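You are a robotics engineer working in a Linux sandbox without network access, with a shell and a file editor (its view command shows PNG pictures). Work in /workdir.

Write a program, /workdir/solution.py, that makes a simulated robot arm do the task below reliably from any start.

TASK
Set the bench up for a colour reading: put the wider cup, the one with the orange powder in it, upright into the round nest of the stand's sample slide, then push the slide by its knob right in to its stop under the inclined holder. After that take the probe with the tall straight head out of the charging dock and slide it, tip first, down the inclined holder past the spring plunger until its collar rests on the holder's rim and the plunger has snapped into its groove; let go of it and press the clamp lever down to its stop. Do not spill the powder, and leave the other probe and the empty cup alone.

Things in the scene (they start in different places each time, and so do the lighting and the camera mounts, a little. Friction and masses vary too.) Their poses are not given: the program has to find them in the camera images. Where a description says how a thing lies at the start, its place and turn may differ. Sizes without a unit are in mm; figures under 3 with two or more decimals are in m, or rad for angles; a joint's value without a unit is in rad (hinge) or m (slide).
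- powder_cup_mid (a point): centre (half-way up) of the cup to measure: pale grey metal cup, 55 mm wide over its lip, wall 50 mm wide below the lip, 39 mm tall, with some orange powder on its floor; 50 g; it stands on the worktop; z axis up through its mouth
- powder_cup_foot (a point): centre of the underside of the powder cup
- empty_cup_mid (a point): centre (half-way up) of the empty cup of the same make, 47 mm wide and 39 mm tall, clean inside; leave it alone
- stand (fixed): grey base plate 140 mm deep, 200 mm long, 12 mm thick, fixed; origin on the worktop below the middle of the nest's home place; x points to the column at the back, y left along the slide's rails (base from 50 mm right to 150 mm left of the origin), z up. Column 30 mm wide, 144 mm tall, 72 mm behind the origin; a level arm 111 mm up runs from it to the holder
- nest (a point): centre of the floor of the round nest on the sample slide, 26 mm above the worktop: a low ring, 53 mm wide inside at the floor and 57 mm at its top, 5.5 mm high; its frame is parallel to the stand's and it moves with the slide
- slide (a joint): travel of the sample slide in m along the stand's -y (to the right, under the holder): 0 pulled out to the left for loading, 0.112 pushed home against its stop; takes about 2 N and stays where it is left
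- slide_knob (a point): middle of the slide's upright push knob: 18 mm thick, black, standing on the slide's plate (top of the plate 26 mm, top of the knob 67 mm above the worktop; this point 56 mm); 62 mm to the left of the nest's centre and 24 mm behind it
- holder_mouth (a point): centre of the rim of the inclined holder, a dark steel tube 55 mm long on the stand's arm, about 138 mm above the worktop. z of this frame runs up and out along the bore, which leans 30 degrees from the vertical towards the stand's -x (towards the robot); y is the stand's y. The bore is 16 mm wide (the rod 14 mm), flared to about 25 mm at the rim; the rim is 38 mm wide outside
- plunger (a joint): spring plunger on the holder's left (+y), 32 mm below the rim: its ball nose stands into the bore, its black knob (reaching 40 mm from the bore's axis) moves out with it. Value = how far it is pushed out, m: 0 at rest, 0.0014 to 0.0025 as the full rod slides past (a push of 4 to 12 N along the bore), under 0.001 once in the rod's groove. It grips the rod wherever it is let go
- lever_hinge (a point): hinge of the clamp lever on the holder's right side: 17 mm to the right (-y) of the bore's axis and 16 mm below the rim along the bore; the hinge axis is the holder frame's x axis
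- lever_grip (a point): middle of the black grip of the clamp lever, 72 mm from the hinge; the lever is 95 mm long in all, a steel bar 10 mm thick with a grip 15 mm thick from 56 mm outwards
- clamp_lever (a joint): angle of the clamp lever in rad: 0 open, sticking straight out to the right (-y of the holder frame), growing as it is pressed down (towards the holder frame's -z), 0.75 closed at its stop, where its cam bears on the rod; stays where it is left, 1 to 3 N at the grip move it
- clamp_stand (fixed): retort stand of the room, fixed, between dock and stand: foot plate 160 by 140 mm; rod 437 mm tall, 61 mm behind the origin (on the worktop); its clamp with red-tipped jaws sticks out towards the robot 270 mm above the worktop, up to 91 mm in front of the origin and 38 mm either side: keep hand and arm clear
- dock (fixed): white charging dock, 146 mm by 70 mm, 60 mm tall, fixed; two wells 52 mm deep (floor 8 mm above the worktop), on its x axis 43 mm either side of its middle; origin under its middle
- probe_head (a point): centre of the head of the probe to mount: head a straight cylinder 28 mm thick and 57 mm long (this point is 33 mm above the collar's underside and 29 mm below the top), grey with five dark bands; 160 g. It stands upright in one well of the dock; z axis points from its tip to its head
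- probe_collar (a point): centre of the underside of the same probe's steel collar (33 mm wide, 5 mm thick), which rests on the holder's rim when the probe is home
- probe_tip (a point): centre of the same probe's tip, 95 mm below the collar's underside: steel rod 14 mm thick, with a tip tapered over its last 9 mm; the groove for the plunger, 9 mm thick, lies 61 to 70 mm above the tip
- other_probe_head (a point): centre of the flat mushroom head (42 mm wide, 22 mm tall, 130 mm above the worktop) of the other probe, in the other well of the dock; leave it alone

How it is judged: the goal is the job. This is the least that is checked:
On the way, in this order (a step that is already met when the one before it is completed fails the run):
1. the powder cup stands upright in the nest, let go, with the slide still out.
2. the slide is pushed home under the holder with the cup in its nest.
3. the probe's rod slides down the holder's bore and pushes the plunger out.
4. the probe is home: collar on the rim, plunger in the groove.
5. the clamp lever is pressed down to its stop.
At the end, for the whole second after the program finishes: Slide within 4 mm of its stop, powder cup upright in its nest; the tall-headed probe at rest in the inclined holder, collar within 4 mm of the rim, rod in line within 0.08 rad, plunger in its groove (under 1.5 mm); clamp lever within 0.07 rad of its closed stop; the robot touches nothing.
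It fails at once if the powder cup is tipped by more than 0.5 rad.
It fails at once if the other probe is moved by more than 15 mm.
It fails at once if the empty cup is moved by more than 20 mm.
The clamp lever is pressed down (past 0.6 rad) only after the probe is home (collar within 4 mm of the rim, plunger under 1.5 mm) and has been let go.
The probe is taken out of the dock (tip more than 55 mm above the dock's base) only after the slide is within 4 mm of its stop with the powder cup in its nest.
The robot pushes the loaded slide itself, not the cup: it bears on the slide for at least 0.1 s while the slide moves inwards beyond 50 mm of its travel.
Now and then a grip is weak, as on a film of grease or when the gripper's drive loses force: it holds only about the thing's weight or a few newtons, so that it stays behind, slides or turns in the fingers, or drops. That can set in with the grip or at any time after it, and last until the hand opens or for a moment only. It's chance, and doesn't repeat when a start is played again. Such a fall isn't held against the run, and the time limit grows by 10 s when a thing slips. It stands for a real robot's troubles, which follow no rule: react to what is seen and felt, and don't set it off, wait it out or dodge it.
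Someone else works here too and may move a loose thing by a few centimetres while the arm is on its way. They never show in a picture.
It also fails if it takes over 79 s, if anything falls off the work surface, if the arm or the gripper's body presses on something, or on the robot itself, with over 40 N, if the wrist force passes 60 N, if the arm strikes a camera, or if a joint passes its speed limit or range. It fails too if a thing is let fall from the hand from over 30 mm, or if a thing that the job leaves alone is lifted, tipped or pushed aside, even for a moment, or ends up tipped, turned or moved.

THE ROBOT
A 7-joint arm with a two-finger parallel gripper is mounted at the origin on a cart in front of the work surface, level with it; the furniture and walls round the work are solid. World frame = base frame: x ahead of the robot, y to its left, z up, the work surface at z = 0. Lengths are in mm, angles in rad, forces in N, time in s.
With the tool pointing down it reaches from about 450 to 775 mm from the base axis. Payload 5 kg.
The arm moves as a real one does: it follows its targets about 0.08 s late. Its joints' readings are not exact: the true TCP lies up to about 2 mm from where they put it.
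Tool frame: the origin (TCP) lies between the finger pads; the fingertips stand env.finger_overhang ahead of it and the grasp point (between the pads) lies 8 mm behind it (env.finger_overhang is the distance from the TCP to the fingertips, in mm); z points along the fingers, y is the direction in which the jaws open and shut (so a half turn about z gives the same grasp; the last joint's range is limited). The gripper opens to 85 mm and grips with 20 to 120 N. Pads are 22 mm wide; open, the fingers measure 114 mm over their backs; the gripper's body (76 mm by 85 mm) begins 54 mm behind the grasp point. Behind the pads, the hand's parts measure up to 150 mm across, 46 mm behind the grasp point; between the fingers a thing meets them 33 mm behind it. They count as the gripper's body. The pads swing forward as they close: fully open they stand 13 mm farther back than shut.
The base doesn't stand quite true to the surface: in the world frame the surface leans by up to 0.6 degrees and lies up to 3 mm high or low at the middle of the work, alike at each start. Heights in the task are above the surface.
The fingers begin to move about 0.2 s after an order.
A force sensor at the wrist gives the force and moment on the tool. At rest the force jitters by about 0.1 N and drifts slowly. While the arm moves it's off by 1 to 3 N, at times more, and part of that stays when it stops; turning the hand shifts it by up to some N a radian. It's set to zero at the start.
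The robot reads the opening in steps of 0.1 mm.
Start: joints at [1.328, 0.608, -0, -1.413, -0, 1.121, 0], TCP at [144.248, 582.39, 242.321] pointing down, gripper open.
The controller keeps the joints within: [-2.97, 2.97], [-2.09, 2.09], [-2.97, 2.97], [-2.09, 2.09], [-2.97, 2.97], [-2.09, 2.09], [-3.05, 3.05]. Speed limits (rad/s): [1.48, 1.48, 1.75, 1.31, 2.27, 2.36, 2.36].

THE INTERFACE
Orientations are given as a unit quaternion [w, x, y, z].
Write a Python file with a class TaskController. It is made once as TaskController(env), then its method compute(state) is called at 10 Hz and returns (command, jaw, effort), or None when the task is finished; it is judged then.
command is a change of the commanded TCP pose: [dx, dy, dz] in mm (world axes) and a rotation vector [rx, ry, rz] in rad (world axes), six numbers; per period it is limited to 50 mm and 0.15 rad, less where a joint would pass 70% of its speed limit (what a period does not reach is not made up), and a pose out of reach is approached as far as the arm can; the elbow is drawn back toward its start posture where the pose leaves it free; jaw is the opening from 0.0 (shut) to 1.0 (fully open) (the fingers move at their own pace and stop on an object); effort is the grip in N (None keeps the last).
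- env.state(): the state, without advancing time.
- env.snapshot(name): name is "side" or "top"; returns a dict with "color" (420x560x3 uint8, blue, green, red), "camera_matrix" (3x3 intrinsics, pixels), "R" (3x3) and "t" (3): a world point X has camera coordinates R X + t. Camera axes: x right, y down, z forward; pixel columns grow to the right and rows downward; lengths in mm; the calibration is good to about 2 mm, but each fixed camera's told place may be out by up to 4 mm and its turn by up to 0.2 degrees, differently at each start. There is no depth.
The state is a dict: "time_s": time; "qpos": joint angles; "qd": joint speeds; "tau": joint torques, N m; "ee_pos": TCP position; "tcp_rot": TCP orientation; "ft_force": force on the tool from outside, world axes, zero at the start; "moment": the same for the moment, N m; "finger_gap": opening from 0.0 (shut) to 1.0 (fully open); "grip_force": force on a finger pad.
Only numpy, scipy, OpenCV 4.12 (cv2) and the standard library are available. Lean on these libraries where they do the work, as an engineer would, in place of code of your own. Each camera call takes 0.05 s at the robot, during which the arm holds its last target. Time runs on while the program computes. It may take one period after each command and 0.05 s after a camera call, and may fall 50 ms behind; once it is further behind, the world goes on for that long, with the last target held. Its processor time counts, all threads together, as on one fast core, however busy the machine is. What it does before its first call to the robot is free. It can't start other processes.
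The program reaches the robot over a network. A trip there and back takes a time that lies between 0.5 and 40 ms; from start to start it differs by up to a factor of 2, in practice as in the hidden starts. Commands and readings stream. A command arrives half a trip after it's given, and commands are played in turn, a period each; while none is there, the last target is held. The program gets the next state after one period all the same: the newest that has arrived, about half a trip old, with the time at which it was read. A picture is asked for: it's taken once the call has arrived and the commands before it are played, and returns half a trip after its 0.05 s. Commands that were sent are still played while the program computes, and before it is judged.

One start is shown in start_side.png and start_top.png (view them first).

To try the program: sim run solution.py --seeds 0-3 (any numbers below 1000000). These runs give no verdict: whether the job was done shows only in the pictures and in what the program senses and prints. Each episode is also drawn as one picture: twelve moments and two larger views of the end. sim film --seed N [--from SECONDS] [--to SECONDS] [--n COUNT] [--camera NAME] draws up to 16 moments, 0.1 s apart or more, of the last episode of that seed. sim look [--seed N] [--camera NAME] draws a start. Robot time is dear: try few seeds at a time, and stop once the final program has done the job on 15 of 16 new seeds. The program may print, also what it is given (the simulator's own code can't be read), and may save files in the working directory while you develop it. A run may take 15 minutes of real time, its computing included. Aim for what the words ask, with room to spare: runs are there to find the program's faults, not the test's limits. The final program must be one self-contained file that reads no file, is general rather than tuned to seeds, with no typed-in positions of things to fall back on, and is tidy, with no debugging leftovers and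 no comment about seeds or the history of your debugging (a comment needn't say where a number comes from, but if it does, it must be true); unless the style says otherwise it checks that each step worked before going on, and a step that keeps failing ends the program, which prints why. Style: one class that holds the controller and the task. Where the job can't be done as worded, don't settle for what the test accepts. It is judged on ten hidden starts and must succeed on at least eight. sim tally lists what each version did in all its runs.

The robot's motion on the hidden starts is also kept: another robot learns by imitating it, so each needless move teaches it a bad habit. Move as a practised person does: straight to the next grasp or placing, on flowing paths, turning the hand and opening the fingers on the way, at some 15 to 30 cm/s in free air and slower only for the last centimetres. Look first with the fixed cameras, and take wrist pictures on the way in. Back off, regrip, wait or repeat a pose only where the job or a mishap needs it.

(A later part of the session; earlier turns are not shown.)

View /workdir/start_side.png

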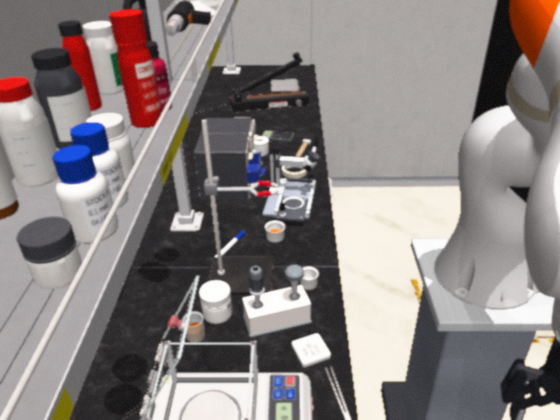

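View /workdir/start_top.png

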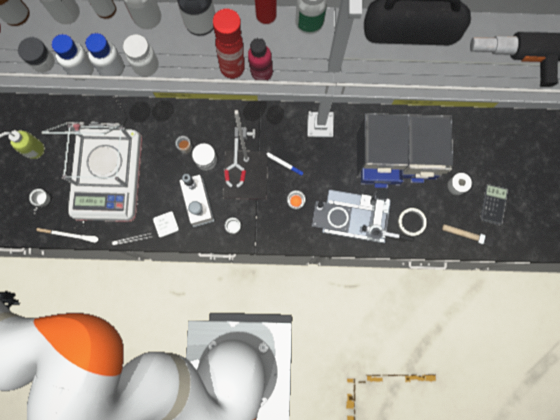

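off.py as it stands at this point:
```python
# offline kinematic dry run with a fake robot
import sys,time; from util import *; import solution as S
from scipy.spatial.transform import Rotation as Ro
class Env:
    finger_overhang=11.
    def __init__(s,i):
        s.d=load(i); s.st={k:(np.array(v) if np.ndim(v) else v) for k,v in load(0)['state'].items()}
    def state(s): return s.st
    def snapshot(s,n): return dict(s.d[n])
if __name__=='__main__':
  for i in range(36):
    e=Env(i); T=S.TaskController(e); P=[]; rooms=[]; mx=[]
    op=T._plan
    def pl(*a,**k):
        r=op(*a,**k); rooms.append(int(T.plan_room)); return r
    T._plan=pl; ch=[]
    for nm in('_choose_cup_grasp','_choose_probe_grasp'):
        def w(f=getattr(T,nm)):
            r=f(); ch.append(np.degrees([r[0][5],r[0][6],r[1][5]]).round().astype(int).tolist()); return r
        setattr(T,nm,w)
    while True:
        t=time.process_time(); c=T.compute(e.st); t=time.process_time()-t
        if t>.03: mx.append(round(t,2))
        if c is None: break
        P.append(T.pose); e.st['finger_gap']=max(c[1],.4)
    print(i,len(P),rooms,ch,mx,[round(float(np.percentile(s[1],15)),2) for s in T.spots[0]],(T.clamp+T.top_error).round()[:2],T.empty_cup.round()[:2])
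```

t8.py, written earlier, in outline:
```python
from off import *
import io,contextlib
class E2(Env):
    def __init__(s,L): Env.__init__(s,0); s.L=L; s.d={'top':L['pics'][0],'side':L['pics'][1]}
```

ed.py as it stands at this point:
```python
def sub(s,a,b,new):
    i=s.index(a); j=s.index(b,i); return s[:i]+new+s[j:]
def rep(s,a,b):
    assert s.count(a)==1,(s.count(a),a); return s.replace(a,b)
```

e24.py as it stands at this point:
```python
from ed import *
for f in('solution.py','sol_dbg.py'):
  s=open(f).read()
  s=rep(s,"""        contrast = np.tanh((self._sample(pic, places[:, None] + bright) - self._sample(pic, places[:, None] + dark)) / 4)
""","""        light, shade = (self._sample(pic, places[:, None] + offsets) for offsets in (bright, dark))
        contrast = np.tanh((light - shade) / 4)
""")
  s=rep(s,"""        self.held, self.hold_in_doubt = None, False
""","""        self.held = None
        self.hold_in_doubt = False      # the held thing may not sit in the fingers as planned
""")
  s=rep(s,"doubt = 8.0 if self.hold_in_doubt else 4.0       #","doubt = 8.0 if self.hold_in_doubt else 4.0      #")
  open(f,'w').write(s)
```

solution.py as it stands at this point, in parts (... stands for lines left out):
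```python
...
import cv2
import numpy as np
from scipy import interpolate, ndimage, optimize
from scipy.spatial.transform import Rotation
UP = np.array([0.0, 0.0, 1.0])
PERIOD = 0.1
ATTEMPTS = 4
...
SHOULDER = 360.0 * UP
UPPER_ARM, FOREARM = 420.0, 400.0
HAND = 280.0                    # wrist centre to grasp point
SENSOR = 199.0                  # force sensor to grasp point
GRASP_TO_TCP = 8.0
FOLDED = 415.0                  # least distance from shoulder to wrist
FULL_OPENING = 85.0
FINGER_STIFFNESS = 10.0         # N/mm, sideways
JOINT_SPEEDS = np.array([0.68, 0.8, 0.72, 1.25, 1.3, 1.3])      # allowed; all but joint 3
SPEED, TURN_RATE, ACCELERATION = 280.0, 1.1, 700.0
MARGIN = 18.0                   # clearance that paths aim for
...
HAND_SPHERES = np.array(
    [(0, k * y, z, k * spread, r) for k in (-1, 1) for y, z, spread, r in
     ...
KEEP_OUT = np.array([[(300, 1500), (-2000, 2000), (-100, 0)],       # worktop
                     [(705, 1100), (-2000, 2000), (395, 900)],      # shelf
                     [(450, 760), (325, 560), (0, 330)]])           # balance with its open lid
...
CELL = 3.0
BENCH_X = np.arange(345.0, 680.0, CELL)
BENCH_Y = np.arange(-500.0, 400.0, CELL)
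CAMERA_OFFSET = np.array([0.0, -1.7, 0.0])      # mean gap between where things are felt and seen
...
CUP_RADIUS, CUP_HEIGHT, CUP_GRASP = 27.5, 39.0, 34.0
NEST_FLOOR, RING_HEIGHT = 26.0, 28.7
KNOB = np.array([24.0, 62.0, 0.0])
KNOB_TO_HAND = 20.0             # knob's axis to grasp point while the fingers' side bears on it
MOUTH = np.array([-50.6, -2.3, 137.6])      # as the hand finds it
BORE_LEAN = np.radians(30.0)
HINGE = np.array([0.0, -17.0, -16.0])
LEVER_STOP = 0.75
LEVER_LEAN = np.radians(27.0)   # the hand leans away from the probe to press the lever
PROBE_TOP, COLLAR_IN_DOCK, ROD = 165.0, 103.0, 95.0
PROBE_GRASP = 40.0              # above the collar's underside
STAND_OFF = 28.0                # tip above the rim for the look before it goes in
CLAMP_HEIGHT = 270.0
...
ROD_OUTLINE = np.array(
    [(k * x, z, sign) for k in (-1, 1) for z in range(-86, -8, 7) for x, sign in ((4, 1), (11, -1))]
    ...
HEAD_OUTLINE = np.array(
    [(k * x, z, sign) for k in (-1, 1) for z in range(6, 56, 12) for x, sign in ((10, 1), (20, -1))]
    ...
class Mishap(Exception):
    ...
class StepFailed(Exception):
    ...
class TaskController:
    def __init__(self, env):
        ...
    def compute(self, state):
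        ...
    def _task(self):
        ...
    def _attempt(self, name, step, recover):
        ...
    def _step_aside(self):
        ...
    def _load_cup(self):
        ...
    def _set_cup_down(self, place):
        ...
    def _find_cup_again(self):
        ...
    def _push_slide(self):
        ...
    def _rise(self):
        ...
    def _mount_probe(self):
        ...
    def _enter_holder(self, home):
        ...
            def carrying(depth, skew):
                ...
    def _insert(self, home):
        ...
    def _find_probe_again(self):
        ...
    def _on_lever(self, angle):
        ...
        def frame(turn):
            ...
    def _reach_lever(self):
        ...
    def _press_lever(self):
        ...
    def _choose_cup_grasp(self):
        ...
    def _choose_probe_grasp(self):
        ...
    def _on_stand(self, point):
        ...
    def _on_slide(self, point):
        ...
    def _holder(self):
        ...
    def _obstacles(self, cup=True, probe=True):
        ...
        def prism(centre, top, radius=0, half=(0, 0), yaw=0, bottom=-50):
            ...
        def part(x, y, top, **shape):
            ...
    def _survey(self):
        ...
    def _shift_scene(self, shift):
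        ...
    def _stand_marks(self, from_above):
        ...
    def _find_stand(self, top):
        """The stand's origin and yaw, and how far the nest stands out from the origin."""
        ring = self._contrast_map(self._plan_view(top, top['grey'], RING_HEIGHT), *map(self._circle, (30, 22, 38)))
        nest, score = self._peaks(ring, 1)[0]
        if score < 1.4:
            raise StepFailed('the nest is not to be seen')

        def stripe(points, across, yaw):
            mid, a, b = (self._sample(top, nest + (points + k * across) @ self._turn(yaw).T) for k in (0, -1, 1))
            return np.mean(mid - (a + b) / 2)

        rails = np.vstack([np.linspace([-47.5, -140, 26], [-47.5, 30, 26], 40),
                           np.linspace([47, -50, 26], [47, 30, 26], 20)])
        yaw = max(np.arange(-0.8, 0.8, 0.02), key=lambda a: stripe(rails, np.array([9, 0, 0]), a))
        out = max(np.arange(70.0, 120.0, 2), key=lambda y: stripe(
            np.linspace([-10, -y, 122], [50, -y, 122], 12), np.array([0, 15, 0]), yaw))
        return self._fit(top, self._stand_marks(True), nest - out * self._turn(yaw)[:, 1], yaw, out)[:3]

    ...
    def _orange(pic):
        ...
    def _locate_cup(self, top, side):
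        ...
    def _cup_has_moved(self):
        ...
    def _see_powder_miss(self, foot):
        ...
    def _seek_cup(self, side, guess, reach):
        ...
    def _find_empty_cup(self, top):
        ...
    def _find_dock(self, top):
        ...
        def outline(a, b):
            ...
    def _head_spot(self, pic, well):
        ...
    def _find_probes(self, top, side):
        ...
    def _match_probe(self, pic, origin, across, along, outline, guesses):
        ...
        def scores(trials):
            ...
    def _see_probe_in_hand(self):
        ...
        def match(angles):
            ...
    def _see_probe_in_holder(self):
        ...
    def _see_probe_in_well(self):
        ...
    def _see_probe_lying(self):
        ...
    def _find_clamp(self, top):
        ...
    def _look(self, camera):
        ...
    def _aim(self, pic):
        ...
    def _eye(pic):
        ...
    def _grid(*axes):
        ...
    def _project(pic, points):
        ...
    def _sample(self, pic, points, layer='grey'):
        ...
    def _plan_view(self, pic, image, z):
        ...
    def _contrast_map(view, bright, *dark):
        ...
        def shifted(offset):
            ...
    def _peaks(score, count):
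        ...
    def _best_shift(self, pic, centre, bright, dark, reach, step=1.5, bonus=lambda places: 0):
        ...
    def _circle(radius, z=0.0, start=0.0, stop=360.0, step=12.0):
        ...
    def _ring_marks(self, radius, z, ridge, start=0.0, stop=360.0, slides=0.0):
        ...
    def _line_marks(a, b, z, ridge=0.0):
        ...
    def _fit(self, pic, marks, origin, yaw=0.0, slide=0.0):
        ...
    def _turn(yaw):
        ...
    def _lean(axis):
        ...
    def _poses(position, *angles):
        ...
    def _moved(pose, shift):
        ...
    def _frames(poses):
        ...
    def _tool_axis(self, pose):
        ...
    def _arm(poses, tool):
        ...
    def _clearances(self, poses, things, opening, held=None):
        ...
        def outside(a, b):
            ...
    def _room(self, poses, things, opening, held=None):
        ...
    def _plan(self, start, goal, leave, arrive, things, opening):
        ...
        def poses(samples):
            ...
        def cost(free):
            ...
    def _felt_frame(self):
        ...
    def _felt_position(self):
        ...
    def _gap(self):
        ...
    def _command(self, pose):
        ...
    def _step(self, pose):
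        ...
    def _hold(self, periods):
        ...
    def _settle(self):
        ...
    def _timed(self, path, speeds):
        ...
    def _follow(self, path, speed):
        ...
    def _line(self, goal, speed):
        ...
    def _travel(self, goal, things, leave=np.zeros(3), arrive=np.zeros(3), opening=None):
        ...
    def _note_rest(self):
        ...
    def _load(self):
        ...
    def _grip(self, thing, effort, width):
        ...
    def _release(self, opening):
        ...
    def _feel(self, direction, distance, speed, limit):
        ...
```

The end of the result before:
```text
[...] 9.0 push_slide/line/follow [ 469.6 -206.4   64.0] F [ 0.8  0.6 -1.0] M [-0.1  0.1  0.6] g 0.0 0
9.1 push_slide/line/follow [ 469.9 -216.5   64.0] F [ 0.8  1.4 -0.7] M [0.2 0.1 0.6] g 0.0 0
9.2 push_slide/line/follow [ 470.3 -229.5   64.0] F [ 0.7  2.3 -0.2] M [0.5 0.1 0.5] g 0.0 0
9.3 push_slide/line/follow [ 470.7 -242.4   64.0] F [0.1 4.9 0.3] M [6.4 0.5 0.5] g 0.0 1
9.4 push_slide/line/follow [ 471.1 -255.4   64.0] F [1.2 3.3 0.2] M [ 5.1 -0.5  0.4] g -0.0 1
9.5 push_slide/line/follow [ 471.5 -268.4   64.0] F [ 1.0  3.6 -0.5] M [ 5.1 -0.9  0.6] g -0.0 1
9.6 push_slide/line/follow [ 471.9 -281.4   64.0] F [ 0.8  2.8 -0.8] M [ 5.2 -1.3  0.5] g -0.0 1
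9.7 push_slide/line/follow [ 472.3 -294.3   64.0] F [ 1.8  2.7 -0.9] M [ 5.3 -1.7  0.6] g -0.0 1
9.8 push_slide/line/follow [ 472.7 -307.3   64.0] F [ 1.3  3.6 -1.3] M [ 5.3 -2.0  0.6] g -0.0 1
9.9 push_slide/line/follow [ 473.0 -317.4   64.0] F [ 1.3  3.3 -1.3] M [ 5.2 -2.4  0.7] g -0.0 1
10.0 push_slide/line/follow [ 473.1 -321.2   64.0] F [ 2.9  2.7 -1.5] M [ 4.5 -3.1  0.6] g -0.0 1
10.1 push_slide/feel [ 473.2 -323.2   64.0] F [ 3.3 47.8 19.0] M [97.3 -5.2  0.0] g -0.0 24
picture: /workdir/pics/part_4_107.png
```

```bash
cd /workdir && cat > t19.py <<'E'
from off import *
from t8 import setup,E2
import io,contextlib,glob
def all_starts():
    for sd in range(36): yield sd,Env(sd)
    for f in sorted(glob.glob('data/r*.pkl')):
        sd=int(f[6:-4])
        if sd>=36: yield sd,E2(run(sd))
if __name__=='__main__':
  ims=[]
  for sd,e in all_starts():
    T=S.TaskController(e); T._survey(); print(sd,round(T.nest_out,1),T.stand[:2].round(),round(T.stand_yaw,2),end=' | ')
    if sd in (107,36,37,40):
      T.stand_pixels={}; top=T._look('top'); o,yaw,out=T._find_stand(top); n=o+out*T._turn(yaw)[:,1]
      V,U=np.meshgrid(np.arange(70,-190,-.5),np.arange(110,-70,-.5)); col=[]
      for z in (122,26):
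        P=n+np.stack([U,V,U*0+z],-1)@T._turn(yaw).T
        im=cv2.remap(top['color'],T._project(top,P).astype('f4'),None,cv2.INTER_CUBIC)
        for m in T._stand_marks(True):
            if abs(m[2]-z)<20: cv2.circle(im,(int((70-(m[1]-out*(1-m[7])))*2),int((110-m[0])*2)),1,(0,255,0),-1)
        col.append(im)
      ims.append(np.vstack(col))
  cv2.imwrite('pics/a.png',np.hstack(ims))
E
python t19.py
```

View /workdir/pics/a.png

```text
0 107.2 [ 504. -335.] -0.16 | 1 102.8 [ 446. -368.] 0.08 | 2 101.0 [ 489. -304.] -0.13 | 3 104.3 [ 460. -282.] -0.02 | 4 105.5 [ 518. -324.] -0.14 | 5 101.4 [ 469. -335.] -0.09 | 6 105.1 [ 430. -317.] -0.06 | 7 105.2 [ 431. -355.] -0.1 | 8 109.3 [ 445. -357.] 0.04 | 9 100.5 [ 495. -280.] 0.04 | 10 108.5 [ 521. -338.] -0.12 | 11 103.8 [ 436. -384.] -0.15 | 12 100.0 [ 446. -374.] -0.12 | 13 99.5 [ 517. -309.] -0.09 | 14 111.3 [ 441. -409.] 0.06 | 15 102.6 [ 506. -308.] -0.14 | 16 106.3 [ 467. -377.] -0.07 | 17 101.3 [ 513. -343.] -0.07 | 18 110.0 [ 455. -346.] -0.14 | 19 105.2 [ 466. -299.] -0.14 | 20 105.1 [ 440. -348.] -0.02 | 21 106.6 [ 513. -318.] -0.13 | 22 107.0 [ 447. -391.] 0.0 | 23 111.0 [ 508. -320.] -0.13 | 24 102.8 [ 452. -379.] -0.03 | 25 104.1 [ 431. -347.] -0.06 | 26 109.4 [ 454. -390.] 0.02 | 27 104.4 [ 446. -324.] -0.07 | 28 102.9 [ 516. -302.] -0.15 | 29 99.4 [ 451. -391.] -0.09 | 30 110.7 [ 465. -347.] -0.01 | 31 99.2 [ 521. -347.] -0.03 | 32 100.0 [ 466. -364.] -0.08 | 33 107.2 [ 457. -406.] -0.09 | 34 103.3 [ 446. -304.] 0.01 | 35 108.5 [ 438. -382.] 0.08 | 107 118.6 [ 453. -417.] 0.03 | 36 108.1 [ 426. -343.] -0.05 | 37 111.5 [ 481. -387.] 0.02 | 38 105.1 [ 455. -364.] 0.0 | 39 102.0 [ 501. -296.] -0.08 | 40 106.4 [ 506. -321.] -0.14 | 41 106.7 [ 451. -378.] 0.05 | 42 108.7 [ 510. -333.] 0.02 |
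```

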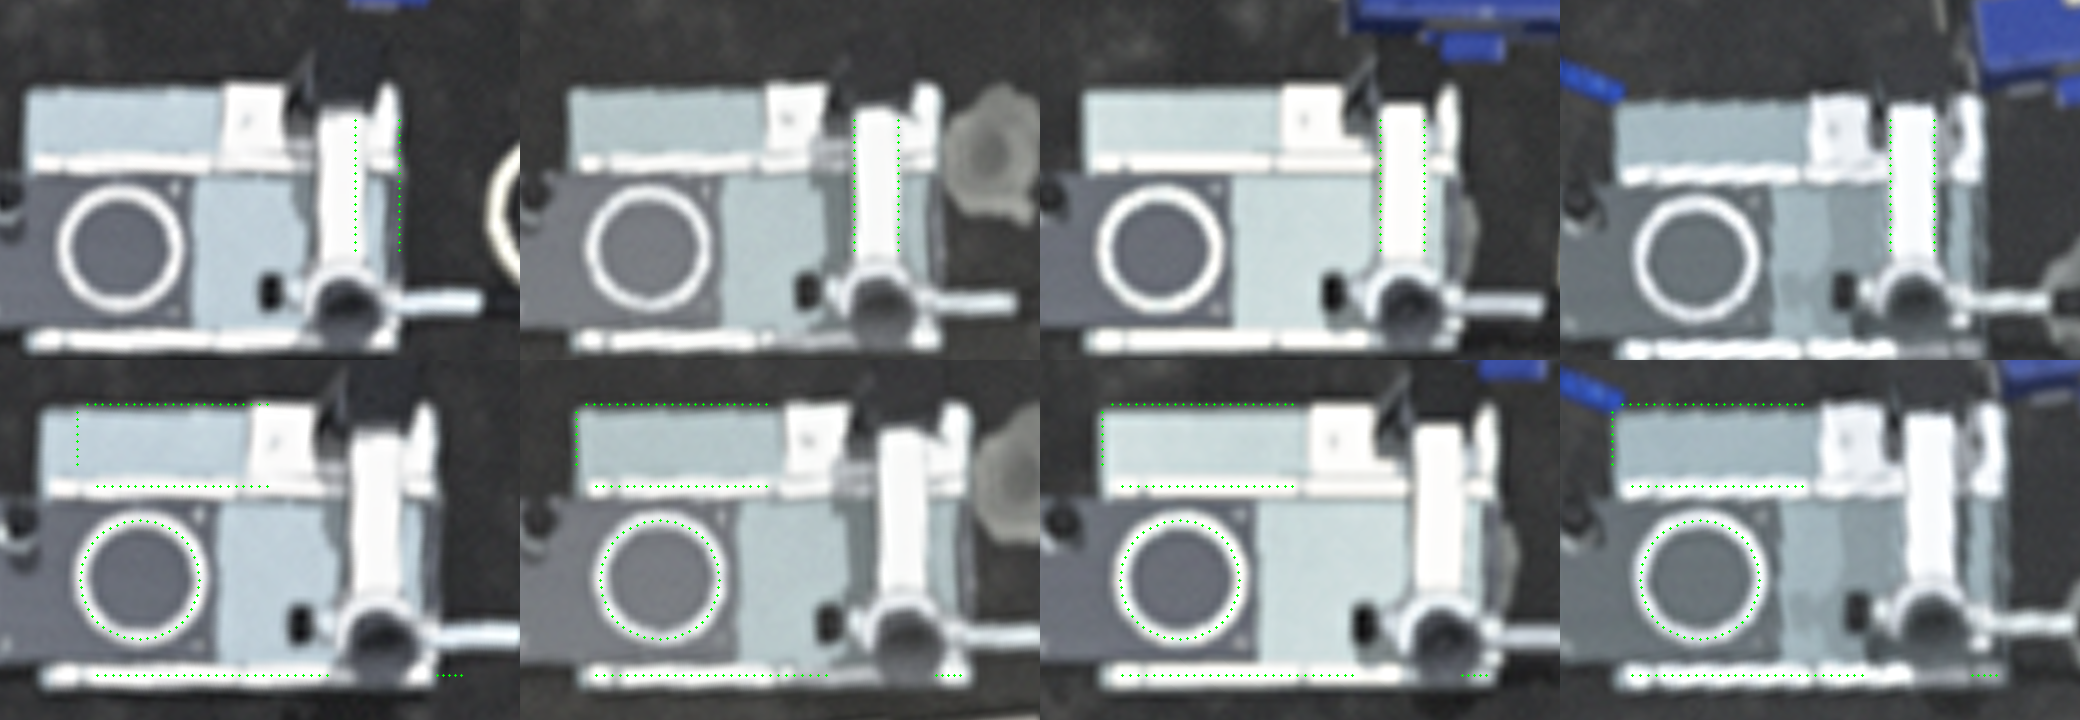

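```bash
cd /workdir && cat cap.py util.py; cat > e25.py <<'E'
from ed import *
for f in('solution.py','sol_dbg.py'):
  s=open(f).read()
  s=sub(s,"        def stripe(points, across, yaw):","        return self._fit(top, self._stand_marks(True)","""        def step(points, outward, yaw):
            inside, outside = (self._sample(top, nest + p @ self._turn(yaw).T) for p in (points, points + outward))
            return np.mean(inside - outside)

        def stripe(points, across, yaw):
            return min(step(points, across, yaw), step(points, -across, yaw))

        rails = np.vstack([np.linspace([-47.5, -140, 26], [-47.5, 30, 26], 40),
                           np.linspace([47, -50, 26], [47, 30, 26], 20)])
        yaw = max(np.arange(-0.8, 0.8, 0.02), key=lambda a: stripe(rails, np.array([9, 0, 0]), a))
        arm, plate_end = np.linspace([-10, 0, 122], [50, 0, 122], 12), np.linspace([58, 146, 12], [82, 146, 12], 6)
        out = max(np.arange(70.0, 115.0, 2), key=lambda y: stripe(arm - [0, y, 0], np.array([0, 15, 0]), yaw)
                  + step(plate_end - [0, y, 0], np.array([0, 8, 0]), yaw))
""")
  open(f,'w').write(s)
E
python e25.py; python t19.py
```

```text
import pickle, os
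class TaskController:
    def __init__(s, env):
        d={n:env.snapshot(n) for n in('side','top')}
        pickle.dump(d,open('/workdir/data/n%d.pkl'%os.getpid(),'wb')); print('PID',os.getpid())
    def compute(s,st): return None
import pickle,cv2,numpy as np
def load(i): return pickle.load(open(f'data/s{i}.pkl','rb'))
def proj(c,X):
    p=(np.asarray(X,float)@c['R'].T+c['t'])@c['camera_matrix'].T
    return p[...,:2]/p[...,2:]
def rect(c,z,x0,x1,y0,y1,s,grid=50):
    xs=np.arange(x1,x0,-s); ys=np.arange(y1,y0,-s)
    X,Y=np.meshgrid(xs,ys,indexing='ij')
    uv=proj(c,np.stack([X,Y,0*X+z],-1)).astype('f4')
    im=cv2.remap(c['color'],uv[...,0],uv[...,1],cv2.INTER_CUBIC)
    if grid:
        for x in range(int(x0//grid+1)*grid,int(x1),grid):
            r=int((x1-x)/s); im[r,::4]=(0,255,0); cv2.putText(im,str(x),(0,r),0,.4,(0,255,255))
        for y in range(int(y0//grid+1)*grid,int(y1),grid):
            r=int((y1-y)/s); im[::4,r]=(0,255,0); cv2.putText(im,str(y),(r,12),0,.4,(0,255,255))
    return im

def run(i):
    f=open(f'data/r{i}.pkl','rb'); L={'rows':[],'pics':[]}
    while True:
        try: d=pickle.load(f)
        except Exception: return L
        L['pics' if 'cam' in d else 'rows'].append(d)
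0 107.2 [ 504. -335.] -0.16 | 1 102.8 [ 446. -368.] 0.08 | 2 101.0 [ 489. -304.] -0.13 | 3 104.3 [ 460. -282.] -0.02 | 4 105.5 [ 518. -324.] -0.14 | 5 101.4 [ 469. -335.] -0.09 | 6 105.1 [ 430. -317.] -0.06 | 7 105.2 [ 431. -355.] -0.1 | 8 109.3 [ 445. -357.] 0.04 | 9 100.5 [ 495. -280.] 0.04 | 10 108.5 [ 521. -338.] -0.12 | 11 103.8 [ 436. -384.] -0.15 | 12 100.0 [ 446. -374.] -0.12 | 13 99.5 [ 517. -309.] -0.09 | 14 111.3 [ 441. -409.] 0.06 | 15 102.6 [ 506. -308.] -0.14 | 16 106.3 [ 467. -377.] -0.07 | 17 101.3 [ 513. -343.] -0.07 | 18 110.0 [ 455. -346.] -0.14 | 19 105.2 [ 466. -299.] -0.14 | 20 105.1 [ 440. -348.] -0.02 | 21 106.6 [ 513. -318.] -0.13 | 22 107.0 [ 447. -391.] 0.0 | 23 111.0 [ 508. -320.] -0.13 | 24 102.8 [ 452. -379.] -0.03 | 25 104.1 [ 431. -347.] -0.06 | 26 109.4 [ 454. -390.] 0.02 | 27 104.4 [ 446. -324.] -0.07 | 28 102.9 [ 516. -302.] -0.15 | 29 99.4 [ 451. -391.] -0.09 | 30 110.7 [ 465. -347.] -0.01 | 31 99.2 [ 521. -347.] -0.03 | 32 100.0 [ 466. -364.] -0.08 | 33 107.2 [ 457. -406.] -0.09 | 34 103.3 [ 446. -304.] 0.01 | 35 108.5 [ 438. -382.] 0.08 | 107 100.5 [ 452. -399.] 0.03 | 36 108.1 [ 426. -343.] -0.05 | 37 111.5 [ 481. -387.] 0.02 | 38 105.1 [ 455. -364.] 0.0 | 39 102.0 [ 501. -296.] -0.08 | 40 106.4 [ 506. -321.] -0.14 | 41 106.7 [ 451. -378.] 0.05 | 42 108.7 [ 510. -333.] 0.02 |
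```

```bash
cd /workdir && sim run cap.py --seeds 200-247 > o.txt; head -5 o.txt; python - <<'F'
import re,os
for b in re.split(r'(?m)^(?=seed \d+:)',open('o.txt').read()):
    m=re.match(r'seed (\d+):.*?PID (\d+)',b,re.S)
    if m: os.rename(f'data/n{m[2]}.pkl',f'data/s{m[1]}.pkl')
F
cat > t20.py <<'E'
import sys; from util import *; import sol_dbg as S, off, io, contextlib, re
from off import Env
ims=[]
for sd in range(200,248):
    e=Env(sd); T=S.TaskController(e); f=io.StringIO(); n=0
    with contextlib.redirect_stdout(f):
        try:
            T._survey(); g,p=T._choose_cup_grasp()
            T.pose=T.pose; T._plan(T.pose,T._moved(g,[0,0,50]),np.zeros(3),S.UP,T._obstacles(),74)
            c=T.cup.copy(); T.held='cup'; T._plan(T._moved(g,[0,0,8]),T._moved(p,[0,0,22]),S.UP,S.UP,T._obstacles(),52); T.held=None
            out=T.nest_out; T.nest_out=0; T.cup=T._on_slide([0,0,26]); T.pose=np.r_[T._on_stand([24,82,64]),0,0,p[5],0]
            g2,h=T._choose_probe_grasp(); T._plan(T._moved(T.pose,[0,10,0]),T._moved(g2,-50*T._tool_axis(g2)),np.array([0,1.,0]),S.UP,T._obstacles(probe=False),52)
            T.held='probe'; b=T._holder()[1][:,2]; T._plan(T._moved(g2,[0,0,66]),T._moved(h,128*b),S.UP,b,T._obstacles(),27)
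            T.nest_out=out; T.cup=c
            print('out',round(out),'cfs',T.cup_from_side[:2].round(),np.degrees([g[5],g[6],g2[5],g2[6],h[5]]).round())
        except Exception as x: print('EXC',repr(x))
    print(sd,re.sub(r'\s+',' ',f.getvalue().replace('DBG','').replace('room','')))
    top=T.first_pictures['top']; im=cv2.resize(top['color'],None,fx=2,fy=2,interpolation=cv2.INTER_CUBIC)
    def dots(P,col):
        for q in T._project(top,P): cv2.circle(im,tuple((q*2+.5).round().astype(int)),1,col,-1)
    dots(T.cup+T._circle(27,39,step=30),(255,0,0)); dots(T.empty_cup+T._circle(23,39,step=30),(255,0,255)); dots(T.well+T._circle(14,165,step=45),(0,255,0)); dots(T.other_probe+T._circle(21,141,step=45),(0,255,255)); dots(T.clamp+T._circle(5,270),(255,255,0))
    dots(T._on_slide([0,0,0])+T._circle(29,29,step=30),(0,0,255)); dots(T._holder()[0]+T._circle(19,0,step=45)@T._holder()[1].T,(0,0,255))
    u,v=(T._project(top,np.array([520.,-110,0]))*2).astype(int); im=im[v-110:v+100,u-230:u+250].copy(); cv2.putText(im,str(sd),(3,15),0,.5,(0,255,255)); ims.append(im)
for k,nm in enumerate('ab'): cv2.imwrite(f'pics/{nm}.png',np.vstack([np.hstack(ims[24*k+4*r:24*k+4*r+4]) for r in range(6)]))
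E
python t20.py
```

```text
seed 200: ran (1.42 s)
  peaks (forces smoothed over 0.04 s; joint_speed as a share of its limit): {'wrist_N': 0.04, 'joint_speed': 0.0}
  printed:
    PID 3873
seed 201: ran (1.42 s)
200  side-top [ 0.9 14.5 0. ] cup score 1.19 25.0 16.0 16.0 14.0 out 108 cfs [1. 2.] [90. 15. 60. 5. -6.] 
201  side-top [3.1 3.4 0. ] cup score 1.21 16.0 16.0 17.0 17.0 out 104 cfs [-0. -1.] [90. 0. 0. 0. -0.] 
202  side-top [-2.9 7.9 0. ] cup score 1.23 17.0 16.0 16.0 15.0 out 105 cfs [-1. 0.] [90. 5. 15. 5. 1.] 
203  side-top [-3.3 -5.2 0. ] cup score 1.21 18.0 16.0 17.0 18.0 out 107 cfs [ 1. -1.] [90. 20. 0. 10. -6.] 
204  side-top [-7.3 5. 0. ] cup score 1.21 17.0 16.0 18.0 18.0 out 102 cfs [-0. 1.] [75. 0. 0. 15. -6.] 
205  side-top [2.7 8.4 0. ] cup score 1.25 14.0 15.0 18.0 18.0 out 99 cfs [3. 1.] [105. 10. 0. 5. -7.] 
206  side-top [ 1.3 -2.6 0. ] cup score 1.07 18.0 16.0 16.0 16.0 out 102 cfs [1. 3.] [60. 0. 0. 0. -4.] 
207  side-top [6.2 6.1 0. ] cup score 1.21 17.0 16.0 17.0 17.0 out 106 cfs [1. 1.] [90. 0. 0. 0. -0.] 
208  side-top [ 6.7 -1. 0. ] cup score 1.21 37.0 16.0 17.0 17.0 out 101 cfs [ 0. -1.] [ 90. 25. 105. 5. -1.] 
209  side-top [5.6 2.9 0. ] cup score 1.16 15.0 16.0 15.0 17.0 out 103 cfs [1. 1.] [ 45. -10. 60. 20. -9.] 
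210  side-top [2.8 8.2 0. ] cup score 1.23 14.0 15.0 17.0 17.0 out 101 cfs [-0. 0.] [90. 0. 0. 10. -0.] 
211  side-top [0. 1.1 0. ] cup score 1.24 17.0 16.0 17.0 18.0 out 110 cfs [-1. -1.] [90. 0. 0. 0. 0.] 
212  side-top [-1.1 3.1 0. ] cup score 1.07 18.0 16.0 16.0 15.0 out 110 cfs [-1. 1.] [75. 5. 15. 0. 2.] 
213  side-top [-4.7 -5.6 0. ] cup score 1.11 18.0 16.0 17.0 18.0 out 109 cfs [-0. -1.] [90. 0. 0. 15. -3.] 
214  side-top [4.1 6.1 0. ] cup score 1.15 16.0 16.0 17.0 18.0 out 109 cfs [-0. -1.] [90. 0. 15. 0. 4.] 
215  side-top [12.2 0.9 0. ] cup score 1.23 17.0 16.0 16.0 15.0 out 110 cfs [-1. -0.] [90. 0. 15. 0. 3.] 
216  side-top [-3.4 -8.9 0. ] cup score 1.23 17.0 16.0 17.0 18.0 out 111 cfs [-0. -2.] [ 60. -10. 0. 15. -0.] 
217  side-top [-2.7 -8.8 0. ] cup score 1.21 17.0 16.0 17.0 17.0 out 104 cfs [-1. -2.] [ 90. 0. 135. 20. 1.] 
218  side-top [-1.3 1. 0. ] cup score 1.24 21.0 16.0 17.0 16.0 out 110 cfs [-0. -0.] [ 90. 0. -45. 5. 0.] 
219  side-top [2.9 0.7 0. ] cup score 0.96 17.0 15.0 18.0 18.0 out 109 cfs [-0. -1.] [90. 0. 15. 0. 5.] 
220  side-top [ 3. -0.8 0. ] cup score 1.15 38.0 16.0 17.0 17.0 out 103 cfs [-0. -1.] [ 90. 10. 45. -15. -176.] 
221  side-top [4.8 2.2 0. ] cup score 1.13 17.0 16.0 17.0 18.0 out 106 cfs [-1. -1.] [ 90. -10. 0. 0. 1.] 
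222  side-top [ 0.4 -3.7 0. ] cup score 1.07 17.0 16.0 17.0 16.0 out 102 cfs [0. 1.] [75. 0. 15. 15. 4.] 
223  side-top [-0. -0.9 0. ] cup score 1.23 17.0 16.0 16.0 15.0 out 101 cfs [-0. 0.] [90. 0. 0. 0. -4.] 
224  side-top [-0.7 0.9 0. ] cup score 1.15 18.0 15.0 17.0 15.0 out 100 cfs [1. 1.] [120. 20. 75. 5. -7.] 
225  side-top [3.5 0.1 0. ] cup score 1.22 17.0 16.0 17.0 17.0 out 111 cfs [ 0. -1.] [ 75. -10. 165. 30. -6.] 
226  side-top [-11. 3.1 0. ] cup score 1.15 17.0 16.0 16.0 15.0 out 107 cfs [-1. -0.] [90. -5. 15. 0. 3.] 
227  side-top [ 3.9 -6. 0. ] cup score 1.13 17.0 16.0 16.0 16.0 out 109 cfs [ 0. -0.] [ 75. -10. 0. 10. -4.] 
228  side-top [-2.1 -5.4 0. ] cup score 1.19 17.0 16.0 17.0 15.0 out 109 cfs [-0. -0.] [ 75. -10. 90. 15. -5.] 
229  side-top [ 1.7 -6. 0. ] cup score 1.16 17.0 16.0 17.0 18.0 out 109 cfs [1. 0.] [90. 0. 0. 10. -4.] 
230  side-top [-1.8 5.7 0. ] cup score 1.22 17.0 16.0 17.0 18.0 out 107 cfs [-1. -1.] [90. 0. 15. 0. 5.] 
231  side-top [-2.7 2.3 0. ] cup score 1.08 17.0 16.0 17.0 18.0 out 106 cfs [-1. 1.] [90. 0. 0. 5. -3.] 
232  side-top [18.4 17.7 0. ] cup score 1.2 15.0 16.0 16.0 15.0 out 106 cfs [-0. -0.] [30. 0. 0. 0. -5.] 
233  side-top [20.2 11.4 0. ] cup score 1.21 17.0 16.0 17.0 18.0 out 111 cfs [-14. -17.] [ 60. -15. 0. 0. -2.] 
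234  side-top [-2.2 4.6 0. ] cup score 1.2 15.0 13.0 12.0 16.0 out 105 cfs [0. 0.] [ 30. -10. 60. 15. -5.] 
235  side-top [-5.5 1.3 0. ] cup score 1.17 17.0 16.0 17.0 16.0 out 106 cfs [ 1. -1.] [ 75. -10. 105. 5. -7.] 
236  side-top [ 3.3 -0.5 0. ] cup score 1.2 17.0 16.0 16.0 16.0 out 100 cfs [0. 0.] [90. 0. 15. 0. 2.] 
237  side-top [ 8.7 -2.6 0. ] cup score 1.17 33.0 16.0 17.0 16.0 out 103 cfs [-1. -1.] [90. 20. 15. 0. 2.] 
238  side-top [11.2 2.2 0. ] cup score 1.21 17.0 17.0 17.0 16.0 out 100 cfs [ 1. -2.] [90. 5. 0. 0. -1.] 
239  side-top [1.1 9.5 0. ] cup score 1.21 30.0 16.0 17.0 17.0 out 104 cfs [-1. 1.] [90. 20. 0. 10. -4.] 
240  side-top [2.6 6.8 0. ] cup score 1.21 17.0 16.0 16.0 15.0 out 106 cfs [0. 1.] [90. 0. 0. 0. -3.] 
241  side-top [ 3.4 -0.3 0. ] cup score 1.27 17.0 16.0 17.0 18.0 out 103 cfs [-0. -0.] [90. 10. 0. 10. -3.] 
242  side-top [ 3.5 -4.5 0. ] cup score 1.22 17.0 16.0 17.0 17.0 out 101 cfs [ 0. -1.] [75. 0. 0. 10. -7.] 
243  side-top [ 5. -11.8 0. ] cup score 1.21 26.0 16.0 16.0 16.0 out 108 cfs [-1. -2.] [60. 0. 75. 10. 4.] 
244  side-top [-1. 8.7 0. ] cup score 1.23 15.0 16.0 19.0 18.0 out 103 cfs [ 0. -0.] [90. 0. 0. 0. 0.] 
245  side-top [-3.5 -9.7 0. ] cup score 1.12 16.0 16.0 17.0 17.0 out 102 cfs [ 1. -1.] [75. 0. 0. 0. -7.] 
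246  side-top [-5.9 -4.8 0. ] cup score 1.2 17.0 16.0 16.0 15.0 out 100 cfs [-1. -1.] [90. 0. 15. 0. 2.] 
247  side-top [3.3 6.7 0. ] cup score 1.21 16.0 15.0 17.0 12.0 out 106 cfs [-1. 2.] [15. 0. 75. 20. -1.]
```

View /workdir/pics/a.png

View /workdir/pics/b.png

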